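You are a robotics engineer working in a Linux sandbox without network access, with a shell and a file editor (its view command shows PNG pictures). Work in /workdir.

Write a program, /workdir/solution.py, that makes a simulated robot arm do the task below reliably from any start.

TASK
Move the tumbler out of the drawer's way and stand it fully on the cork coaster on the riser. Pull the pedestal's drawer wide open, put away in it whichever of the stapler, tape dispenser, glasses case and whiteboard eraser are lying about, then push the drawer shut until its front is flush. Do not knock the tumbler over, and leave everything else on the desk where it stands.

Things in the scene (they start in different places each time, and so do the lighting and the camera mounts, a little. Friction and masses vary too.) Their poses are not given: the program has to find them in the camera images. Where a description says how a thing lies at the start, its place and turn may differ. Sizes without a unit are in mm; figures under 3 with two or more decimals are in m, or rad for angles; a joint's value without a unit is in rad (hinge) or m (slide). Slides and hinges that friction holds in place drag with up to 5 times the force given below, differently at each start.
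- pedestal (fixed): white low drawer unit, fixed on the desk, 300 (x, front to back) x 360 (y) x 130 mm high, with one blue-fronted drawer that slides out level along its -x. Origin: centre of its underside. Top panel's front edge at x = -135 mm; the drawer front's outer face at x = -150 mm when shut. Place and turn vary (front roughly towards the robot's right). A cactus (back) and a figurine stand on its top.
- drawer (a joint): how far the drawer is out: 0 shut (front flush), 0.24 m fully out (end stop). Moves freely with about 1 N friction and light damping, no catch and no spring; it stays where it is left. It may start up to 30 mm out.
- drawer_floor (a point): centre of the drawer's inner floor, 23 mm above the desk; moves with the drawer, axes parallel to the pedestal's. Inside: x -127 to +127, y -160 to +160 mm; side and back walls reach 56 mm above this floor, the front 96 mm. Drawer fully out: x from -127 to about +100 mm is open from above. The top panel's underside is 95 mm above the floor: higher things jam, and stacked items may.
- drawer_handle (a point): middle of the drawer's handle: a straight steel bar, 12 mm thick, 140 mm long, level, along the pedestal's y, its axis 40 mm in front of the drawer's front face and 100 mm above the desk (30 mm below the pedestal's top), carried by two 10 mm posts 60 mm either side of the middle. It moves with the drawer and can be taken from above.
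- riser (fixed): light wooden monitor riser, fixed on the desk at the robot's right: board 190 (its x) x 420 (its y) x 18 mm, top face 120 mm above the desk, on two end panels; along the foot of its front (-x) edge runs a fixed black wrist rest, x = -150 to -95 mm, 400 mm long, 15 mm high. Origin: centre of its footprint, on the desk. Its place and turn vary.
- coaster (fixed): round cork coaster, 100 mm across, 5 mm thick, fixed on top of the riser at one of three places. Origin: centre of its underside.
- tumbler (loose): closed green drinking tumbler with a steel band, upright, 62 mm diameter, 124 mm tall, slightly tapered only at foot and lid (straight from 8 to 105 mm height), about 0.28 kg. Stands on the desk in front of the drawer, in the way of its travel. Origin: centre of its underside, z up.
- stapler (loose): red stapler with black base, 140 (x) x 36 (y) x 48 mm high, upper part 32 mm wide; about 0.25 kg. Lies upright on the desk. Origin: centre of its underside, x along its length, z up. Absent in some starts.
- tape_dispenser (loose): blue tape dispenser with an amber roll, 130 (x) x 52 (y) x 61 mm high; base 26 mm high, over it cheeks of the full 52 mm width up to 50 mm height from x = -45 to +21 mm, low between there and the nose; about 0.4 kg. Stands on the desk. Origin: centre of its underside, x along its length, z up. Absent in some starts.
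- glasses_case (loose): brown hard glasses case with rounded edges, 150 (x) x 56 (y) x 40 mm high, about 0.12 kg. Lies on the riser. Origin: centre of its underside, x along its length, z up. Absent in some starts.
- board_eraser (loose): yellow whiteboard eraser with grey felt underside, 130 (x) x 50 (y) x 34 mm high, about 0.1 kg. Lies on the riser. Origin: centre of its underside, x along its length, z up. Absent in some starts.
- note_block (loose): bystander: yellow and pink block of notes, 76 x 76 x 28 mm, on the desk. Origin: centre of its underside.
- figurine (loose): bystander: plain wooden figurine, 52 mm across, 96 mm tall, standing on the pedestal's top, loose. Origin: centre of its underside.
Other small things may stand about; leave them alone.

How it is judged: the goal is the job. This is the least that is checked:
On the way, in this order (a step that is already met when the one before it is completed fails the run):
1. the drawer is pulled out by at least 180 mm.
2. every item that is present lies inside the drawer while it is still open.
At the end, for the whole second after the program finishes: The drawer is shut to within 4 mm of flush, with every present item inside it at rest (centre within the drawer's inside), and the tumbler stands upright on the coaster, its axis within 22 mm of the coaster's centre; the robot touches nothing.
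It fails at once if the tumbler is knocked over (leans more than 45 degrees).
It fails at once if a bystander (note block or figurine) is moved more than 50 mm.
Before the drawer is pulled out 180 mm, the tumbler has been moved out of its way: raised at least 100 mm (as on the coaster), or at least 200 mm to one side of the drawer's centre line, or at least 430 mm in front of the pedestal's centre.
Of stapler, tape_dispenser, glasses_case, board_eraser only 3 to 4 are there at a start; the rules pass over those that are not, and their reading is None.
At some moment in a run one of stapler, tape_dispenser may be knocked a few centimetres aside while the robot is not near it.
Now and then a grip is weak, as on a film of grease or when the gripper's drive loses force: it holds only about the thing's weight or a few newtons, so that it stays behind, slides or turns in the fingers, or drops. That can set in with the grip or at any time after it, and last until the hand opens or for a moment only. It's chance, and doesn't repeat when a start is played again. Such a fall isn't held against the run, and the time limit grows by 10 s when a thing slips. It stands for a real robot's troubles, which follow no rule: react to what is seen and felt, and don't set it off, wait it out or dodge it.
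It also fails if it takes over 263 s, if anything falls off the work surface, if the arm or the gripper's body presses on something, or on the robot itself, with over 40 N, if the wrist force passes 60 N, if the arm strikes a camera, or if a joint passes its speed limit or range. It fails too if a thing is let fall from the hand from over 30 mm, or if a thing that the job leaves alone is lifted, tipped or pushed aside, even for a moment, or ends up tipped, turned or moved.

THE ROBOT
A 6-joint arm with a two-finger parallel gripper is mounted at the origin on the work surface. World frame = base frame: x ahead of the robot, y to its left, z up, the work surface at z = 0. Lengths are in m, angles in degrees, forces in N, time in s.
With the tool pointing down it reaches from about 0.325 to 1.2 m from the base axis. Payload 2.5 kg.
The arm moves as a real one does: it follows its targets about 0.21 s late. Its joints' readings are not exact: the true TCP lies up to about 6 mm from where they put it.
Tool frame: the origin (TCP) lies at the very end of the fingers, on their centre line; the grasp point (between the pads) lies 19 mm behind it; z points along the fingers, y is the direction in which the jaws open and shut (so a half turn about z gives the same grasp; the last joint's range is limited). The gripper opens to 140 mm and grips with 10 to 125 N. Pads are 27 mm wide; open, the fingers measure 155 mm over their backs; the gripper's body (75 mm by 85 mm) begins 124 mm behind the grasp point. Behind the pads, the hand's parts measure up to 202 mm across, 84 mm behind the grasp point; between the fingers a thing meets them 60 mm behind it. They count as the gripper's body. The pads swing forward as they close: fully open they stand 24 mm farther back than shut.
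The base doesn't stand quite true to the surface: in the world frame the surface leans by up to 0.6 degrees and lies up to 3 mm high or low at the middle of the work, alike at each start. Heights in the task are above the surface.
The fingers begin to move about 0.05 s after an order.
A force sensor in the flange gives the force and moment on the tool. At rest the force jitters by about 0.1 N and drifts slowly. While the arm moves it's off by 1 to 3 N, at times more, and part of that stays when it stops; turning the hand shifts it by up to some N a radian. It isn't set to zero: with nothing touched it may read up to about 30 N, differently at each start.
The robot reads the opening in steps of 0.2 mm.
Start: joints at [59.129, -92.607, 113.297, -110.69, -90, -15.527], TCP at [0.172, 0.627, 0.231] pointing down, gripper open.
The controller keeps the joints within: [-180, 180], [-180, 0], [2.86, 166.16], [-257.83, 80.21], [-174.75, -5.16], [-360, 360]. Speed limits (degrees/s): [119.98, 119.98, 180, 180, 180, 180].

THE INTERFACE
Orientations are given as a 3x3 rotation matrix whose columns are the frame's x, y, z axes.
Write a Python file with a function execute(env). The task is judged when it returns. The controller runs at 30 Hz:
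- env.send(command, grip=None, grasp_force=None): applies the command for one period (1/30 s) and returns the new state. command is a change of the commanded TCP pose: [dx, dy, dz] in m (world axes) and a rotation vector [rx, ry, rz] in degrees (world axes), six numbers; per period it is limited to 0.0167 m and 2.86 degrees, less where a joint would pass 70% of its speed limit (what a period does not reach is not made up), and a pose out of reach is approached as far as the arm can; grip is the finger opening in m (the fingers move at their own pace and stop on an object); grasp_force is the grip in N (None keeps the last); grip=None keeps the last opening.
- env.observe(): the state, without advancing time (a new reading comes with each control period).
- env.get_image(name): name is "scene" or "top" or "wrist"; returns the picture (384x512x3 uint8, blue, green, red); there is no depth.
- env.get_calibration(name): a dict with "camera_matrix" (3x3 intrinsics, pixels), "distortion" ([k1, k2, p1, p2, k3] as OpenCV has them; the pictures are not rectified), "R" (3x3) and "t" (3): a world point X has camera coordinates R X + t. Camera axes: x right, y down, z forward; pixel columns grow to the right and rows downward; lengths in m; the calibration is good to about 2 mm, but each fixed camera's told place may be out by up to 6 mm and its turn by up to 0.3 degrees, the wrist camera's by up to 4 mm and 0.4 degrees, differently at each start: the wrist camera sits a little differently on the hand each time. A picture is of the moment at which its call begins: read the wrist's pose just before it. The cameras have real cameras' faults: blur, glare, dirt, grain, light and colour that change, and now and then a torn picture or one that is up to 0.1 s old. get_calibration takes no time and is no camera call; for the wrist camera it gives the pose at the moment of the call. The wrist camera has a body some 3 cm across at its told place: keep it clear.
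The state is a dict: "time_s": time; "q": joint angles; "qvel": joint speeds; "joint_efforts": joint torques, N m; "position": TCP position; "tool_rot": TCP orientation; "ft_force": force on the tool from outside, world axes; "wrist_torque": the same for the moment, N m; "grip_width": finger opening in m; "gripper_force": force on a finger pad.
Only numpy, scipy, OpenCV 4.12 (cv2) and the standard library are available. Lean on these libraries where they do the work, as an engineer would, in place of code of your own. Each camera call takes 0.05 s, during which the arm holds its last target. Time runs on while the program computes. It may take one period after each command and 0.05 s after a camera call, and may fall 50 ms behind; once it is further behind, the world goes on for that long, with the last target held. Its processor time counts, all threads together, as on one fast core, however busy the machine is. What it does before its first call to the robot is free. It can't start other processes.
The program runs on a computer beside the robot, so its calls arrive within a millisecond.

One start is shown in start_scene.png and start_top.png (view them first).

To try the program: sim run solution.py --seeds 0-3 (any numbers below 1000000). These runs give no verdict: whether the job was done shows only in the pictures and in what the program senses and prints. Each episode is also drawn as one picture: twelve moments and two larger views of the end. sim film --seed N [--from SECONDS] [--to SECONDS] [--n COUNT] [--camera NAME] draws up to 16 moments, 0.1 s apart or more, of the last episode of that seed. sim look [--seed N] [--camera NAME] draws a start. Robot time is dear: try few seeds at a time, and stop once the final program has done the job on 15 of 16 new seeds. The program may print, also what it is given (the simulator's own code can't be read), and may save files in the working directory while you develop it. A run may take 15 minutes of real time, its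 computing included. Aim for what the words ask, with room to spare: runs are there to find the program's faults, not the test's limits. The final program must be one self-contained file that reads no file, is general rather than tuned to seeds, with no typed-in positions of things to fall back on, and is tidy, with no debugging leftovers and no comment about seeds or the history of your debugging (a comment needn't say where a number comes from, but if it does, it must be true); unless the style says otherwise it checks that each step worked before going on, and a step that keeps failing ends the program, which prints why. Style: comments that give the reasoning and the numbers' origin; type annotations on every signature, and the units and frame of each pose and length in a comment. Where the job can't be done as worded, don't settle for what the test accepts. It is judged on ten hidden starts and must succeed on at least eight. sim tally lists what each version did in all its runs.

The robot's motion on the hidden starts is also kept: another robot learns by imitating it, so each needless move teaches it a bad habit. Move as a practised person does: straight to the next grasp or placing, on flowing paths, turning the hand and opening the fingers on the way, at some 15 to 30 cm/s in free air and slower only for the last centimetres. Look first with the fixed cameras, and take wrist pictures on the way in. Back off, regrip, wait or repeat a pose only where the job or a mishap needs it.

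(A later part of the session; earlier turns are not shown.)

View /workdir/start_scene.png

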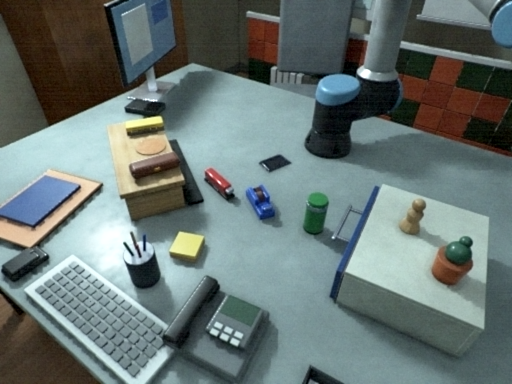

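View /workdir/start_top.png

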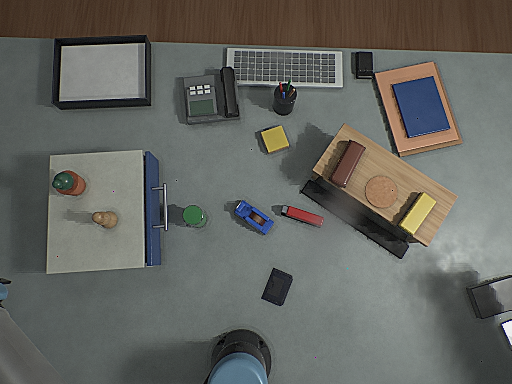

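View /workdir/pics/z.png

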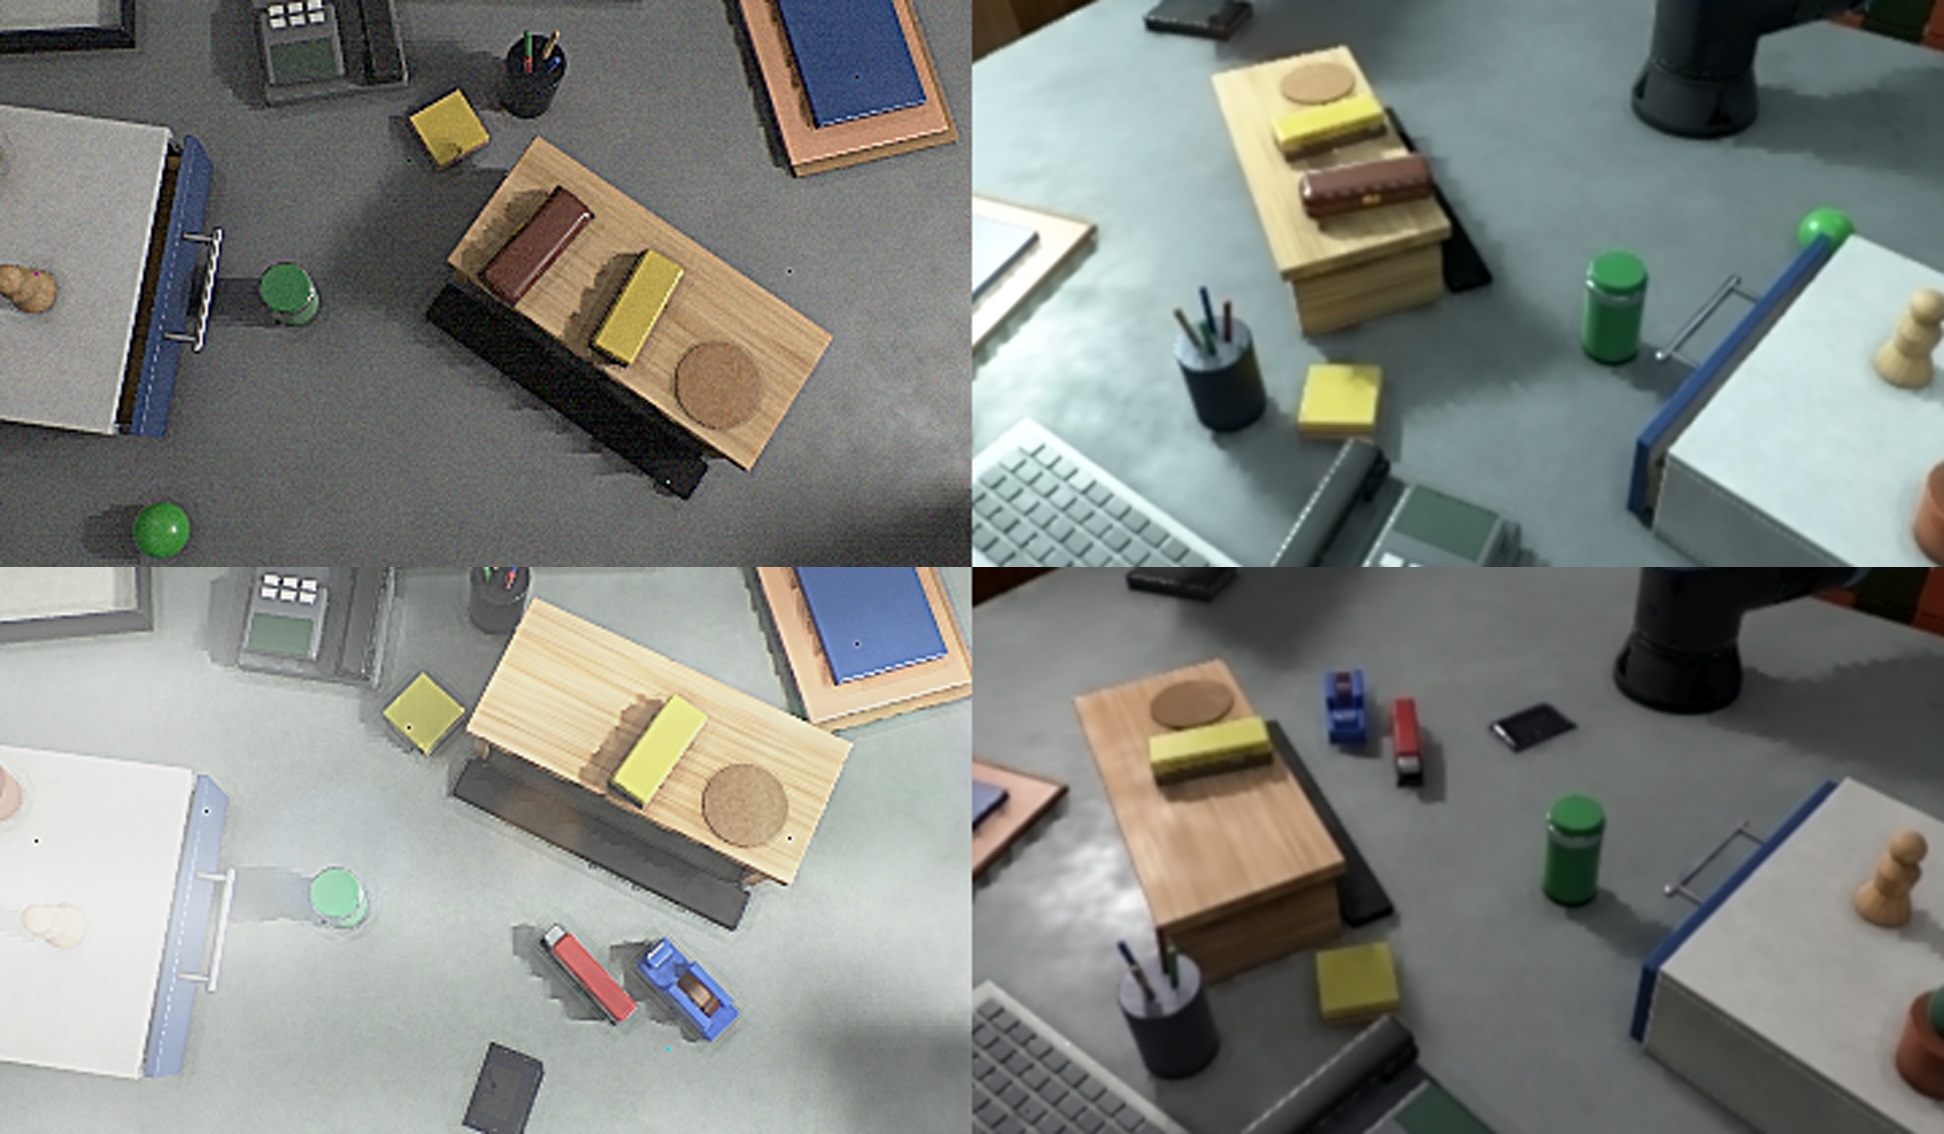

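```bash
cd /workdir; sim look --seed 2 --camera foo; sim look --seed 2; python3 -c "
import pickle,cv2,numpy as np
d=pickle.load(open('data/s2.pkl','rb'))
im=np.hstack([np.mean(d[n],0) for n in ('top','scene')]); im=(255*(im/255)**0.55).astype('uint8')
cv2.imwrite('pics/z.png',cv2.resize(im,None,fx=1.9,fy=1.9,interpolation=cv2.INTER_CUBIC))"; ls pics
```

View /workdir/pics/z.png

View /workdir/pics/look_2.png

```text
picture: /workdir/pics/look_3.png
all_scene.png
all_top.png
all_wrist.png
look_1.png
look_3.png
z.png
refused: cameras: scene, top, wrist
```

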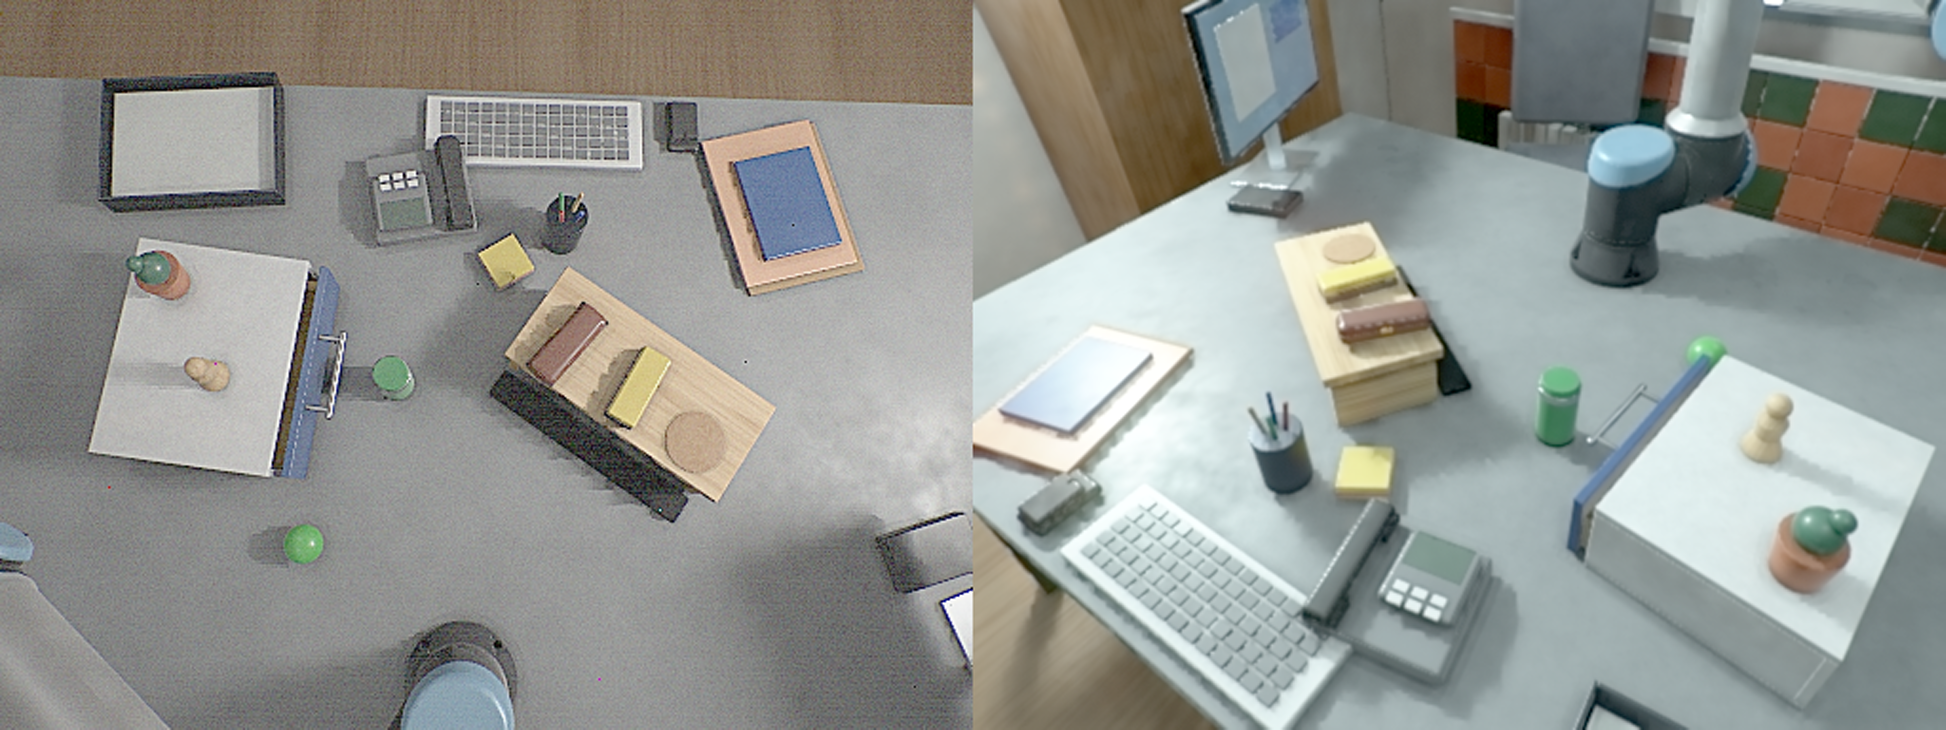

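```text
The path /workdir/pics/look_2.png does not exist. Please provide a valid path.
```

```bash
cd /workdir; cat > dev/peek.py <<'E'
import pickle, numpy as np, cv2
from scipy.spatial.transform import Rotation as Ro
def execute(env):
    s=env.observe(); P=np.array(s['position']); R=np.array(s['tool_rot'])
    def down(yaw,tilt=0):
        c,s=np.cos(np.radians(yaw)),np.sin(np.radians(yaw))
        return np.array([[c,s,0],[s,-c,0],[0,0,-1]])@Ro.from_euler('y',tilt,degrees=True).as_matrix()
    log=[]
    def go(p,r,T,g=None):
        nonlocal P,R
        n=int(T*30); u=np.linspace(0,1,n+1); u=np.diff(u*u*(3-2*u))
        rv=Ro.from_matrix(r@R.T).as_rotvec(degrees=True); dp=np.array(p)-P
        c=P.copy()
        for k in list(u)+[0]*20:
            s=env.send(list(dp*k)+list(rv*k),grip=g); c=c+dp*k; log.append((c,s))
        P=np.array(p);R=r
        print(np.round(s['position'],4),np.round(s['q'],1),np.round(s['ft_force'],2),s['grip_width'],s['gripper_force'])
    ims=[]
    go([0.3,0.45,0.35],down(40),2)
    go([0.36,-0.0,0.22],down(-35),3,0.08); ims.append(env.get_image('wrist'))
    go([0.38,-0.08,0.06],down(-35,25),2,0.0); ims.append(env.get_image('wrist'));ims.append(env.get_image('top'));ims.append(env.get_image('scene'))
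    cv2.imwrite('/workdir/pics/z.png',cv2.resize(np.vstack([np.hstack(ims[:2]),np.hstack(ims[2:])]),None,fx=1.5,fy=1.5))
    pickle.dump(log,open('/workdir/data/peek.pkl','wb'))
E
time sim run dev/peek.py --seeds 2
for s in $(seq 12 47); do sim look --seed $s --camera top | cut -d' ' -f2; done > data/looks.txt; python3 -c "
import cv2,numpy as np
I=[cv2.imread(l.strip())[70:310,110:480] for l in open('data/looks.txt')]
for i,m in enumerate(I): I[i]=cv2.putText(m.copy(),str(i+12),(5,20),0,0.7,(0,0,255),2)
cv2.imwrite('pics/looks.png',np.vstack([np.hstack(I[r*5:r*5+5]) for r in range(7)]))"
```

View /workdir/pics/z.png

View /workdir/pics/looks.png

```text
seed 2: ran (10.5 s)
  peaks (forces smoothed over 0.04 s; joint_speed as a share of its limit): {'wrist_N': 0.5, 'joint_speed': 0.31}
  printed:
    [0.3  0.45 0.35] [  37.5 -106.7  112.5  -95.8  -90.    -2.5] [ -1.64  -5.11 -17.82] 0.14012 0.0
    [0.36 0.   0.22] [ -28.9 -127.   136.1  -99.1  -90.     6.1] [ -2.96  -4.66 -17.6 ] 0.08010400000000001 0.0
    [ 0.38 -0.08  0.06] [ -41.3 -131.3  163.6 -147.2  -87.3   -5.7] [ -2.95  -5.45 -18.03] 0.0 0.0
seed 2 drawn, picture: /workdir/pics/film_13_2.png
1 run

real	0m11.077s
user	0m0.024s
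sys	0m0.018s
```

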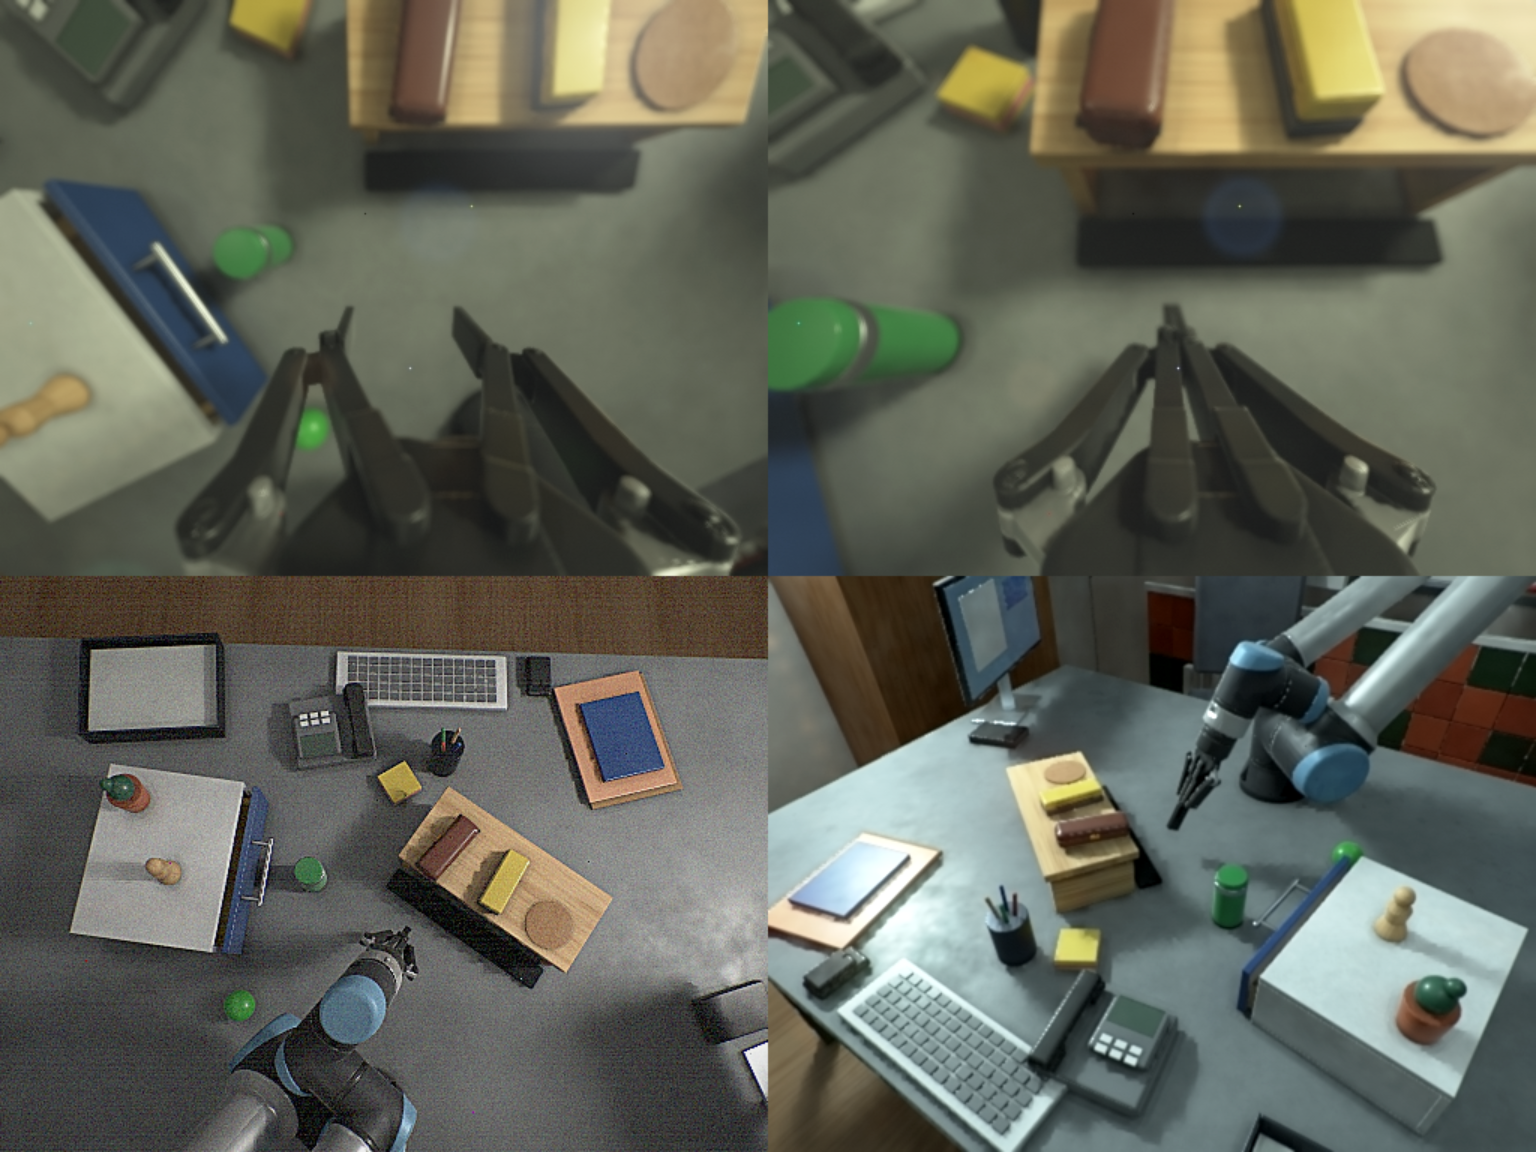

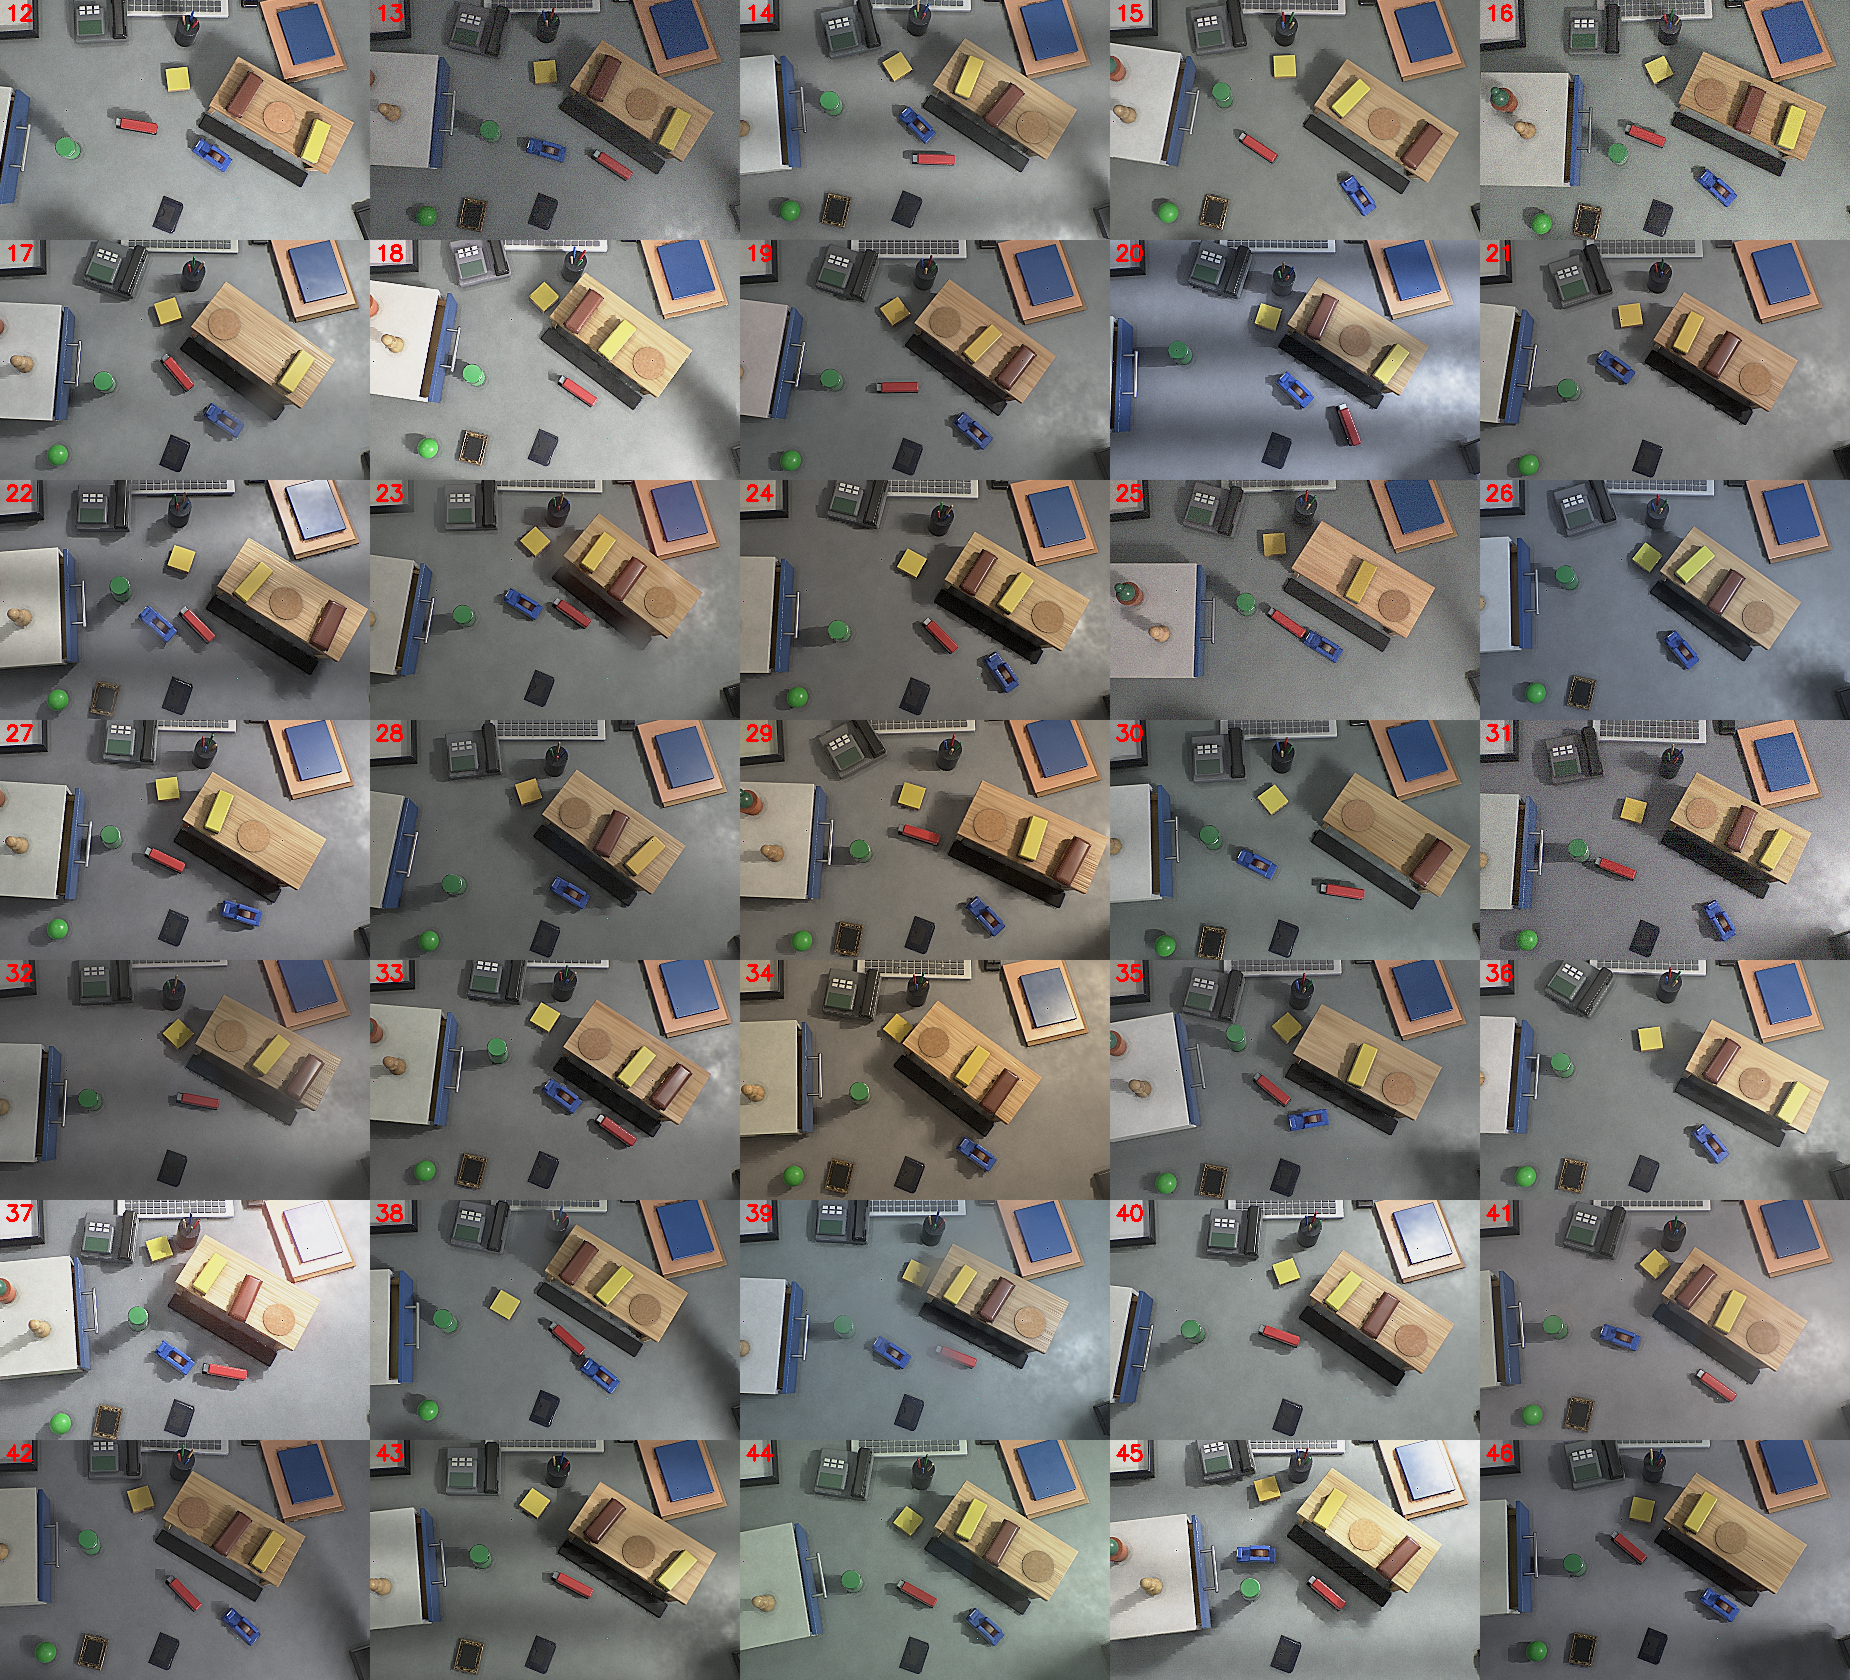

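```bash
cd /workdir; rm pics/look_*; cat > dev/touch.py <<'E'
import pickle, numpy as np, cv2
from scipy.spatial.transform import Rotation as Ro
def execute(env):
    s=env.observe(); P=np.array(s['position']); R=np.array(s['tool_rot'])
    def down(yaw,tilt=0):
        c,s=np.cos(np.radians(yaw)),np.sin(np.radians(yaw))
        return np.array([[c,s,0],[s,-c,0],[0,0,-1]])@Ro.from_euler('y',tilt,degrees=True).as_matrix()
    def go(p,r,T,g=None):
        nonlocal P,R
        n=int(T*30); u=np.linspace(0,1,n+1); u=np.diff(u*u*(3-2*u))
        rv=Ro.from_matrix(r@R.T).as_rotvec(degrees=True); dp=np.array(p)-P
        for k in list(u)+[0]*12:
            s=env.send(list(dp*k)+list(rv*k),grip=g)
        P=np.array(p,float);R=r
    def touch(v):
        nonlocal P
        f0=env.observe()['ft_force'][2]
        for i in range(200):
            s=env.send([0,0,-v/30,0,0,0]);P[2]-=v/30
            if s['ft_force'][2]-f0>3:break
        print('touch',v,np.round(s['position'],4),round(P[2],4),round(s['ft_force'][2]-f0,1))
        d=s['position'][2]-P[2];P[2]+=d
        o=[]
        for i in range(12):
            s=env.send([0,0,d*(i==0),0,0,0]);o.append((round(s['position'][2]*1e3,2),round(s['ft_force'][2]-f0,1)))
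        print(np.array(o).T)
    o=[]
    for i in range(20): o.append(env.send([0,0,0.01*(i==0),0,0,0])['position'][2]-P[2])
    P[2]+=0.01; print(np.round(np.array(o)*100,2))
    print([round(env.send([0]*6,grip=0.0)['grip_width'],3) for i in range(45)])
    go([0.3,0.45,0.35],down(40),1.5)
    go([0.62,0.1,0.25],down(0),2)
    for p,v in (([0.62,0.1],.01),([0.36,0.1],.02),([0.30,-0.22],.04)):
        if v==.02: go([0.62,0.0,0.2],down(0),1);go([0.36,0.05,0.2],down(0),1.2)
        go(p+[0.02],down(0),1.5); touch(v); go(p+[0.06],down(0),.5)
    go([0.30,-0.22,0.3],down(0),1.2);go([0.72,-0.42,0.3],down(55),2);go([0.70,-0.42,0.05],down(55),2)
    ims=[env.get_image('wrist')]
    go([0.70,-0.42,0.08],down(145,0)@Ro.from_euler('z',180,degrees=True).as_matrix()@Ro.from_euler('y',-40,degrees=True).as_matrix(),3)
    ims.append(env.get_image('wrist'))
    cv2.imwrite('/workdir/pics/z.png',cv2.resize((255*(np.hstack(ims)/255)**.6).astype('uint8'),None,fx=1.8,fy=1.8))
E
sim run dev/touch.py --seeds 2
sed -i 's/,.wrist.)/)/' dev/cap.py
for s in 16 18 22 25 28 31 32 34 35 37 38 39 44 45; do n=$(sim run dev/cap.py --seeds $s | grep saved | awk '{print $2}'); mv data/cap_$n.pkl data/s$s.pkl; done; ls data
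```

View /workdir/pics/z.png

```text
seed 2: stopped at 17.93 s: the force at the wrist passed 60 N (17.93 s)
  peaks (forces smoothed over 0.04 s; joint_speed as a share of its limit): {'wrist_N': 72.6, 'joint_speed': 0.32}
  printed:
    [0.   0.01 0.09 0.24 0.4  0.54 0.66 0.75 0.82 0.87 0.9  0.93 0.95 0.97
     0.97 0.98 0.99 0.99 0.99 1.  ]
    [0.14, 0.138, 0.13, 0.122, 0.114, 0.105, 0.097, 0.089, 0.08, 0.072, 0.063, 0.055, 0.047, 0.038, 0.03, 0.022, 0.013, 0.005, 0.0, 0.0, 0.0, 0.0, 0.0, 0.0, 0.0, 0.0, 0.0, 0.0, 0.0, 0.0, 0.0, 0.0, 0.0, 0.0, 0.0, 0.0, 0.0, 0.0, 0.0, 0.0, 0.0, 0.0, 0.0, 0.0, 0.0]
    touch 0.01 [0.62  0.1   0.001] -0.001 4.6
    [[ 0.84  0.8   0.84  0.9   0.95  0.96  0.98  1.    1.02  1.02  1.04  1.04]
     [26.4  33.6  26.8  19.4  13.4  10.    7.5   5.7   4.6   4.    3.    2.3 ]]
    touch 0.02 [ 0.3601  0.1    -0.0006] -0.0047 49.1
seed 2 drawn, picture: /workdir/pics/film_14_2.png
1 run
looks.txt
peek.pkl
s0.pkl
s1.pkl
s10.pkl
s11.pkl
s16.pkl
s18.pkl
s2.pkl
s22.pkl
s25.pkl
s28.pkl
s3.pkl
s31.pkl
s32.pkl
s34.pkl
s35.pkl
s37.pkl
s38.pkl
s39.pkl
s4.pkl
s44.pkl
s45.pkl
s5.pkl
s6.pkl
s7.pkl
s8.pkl
s9.pkl
```

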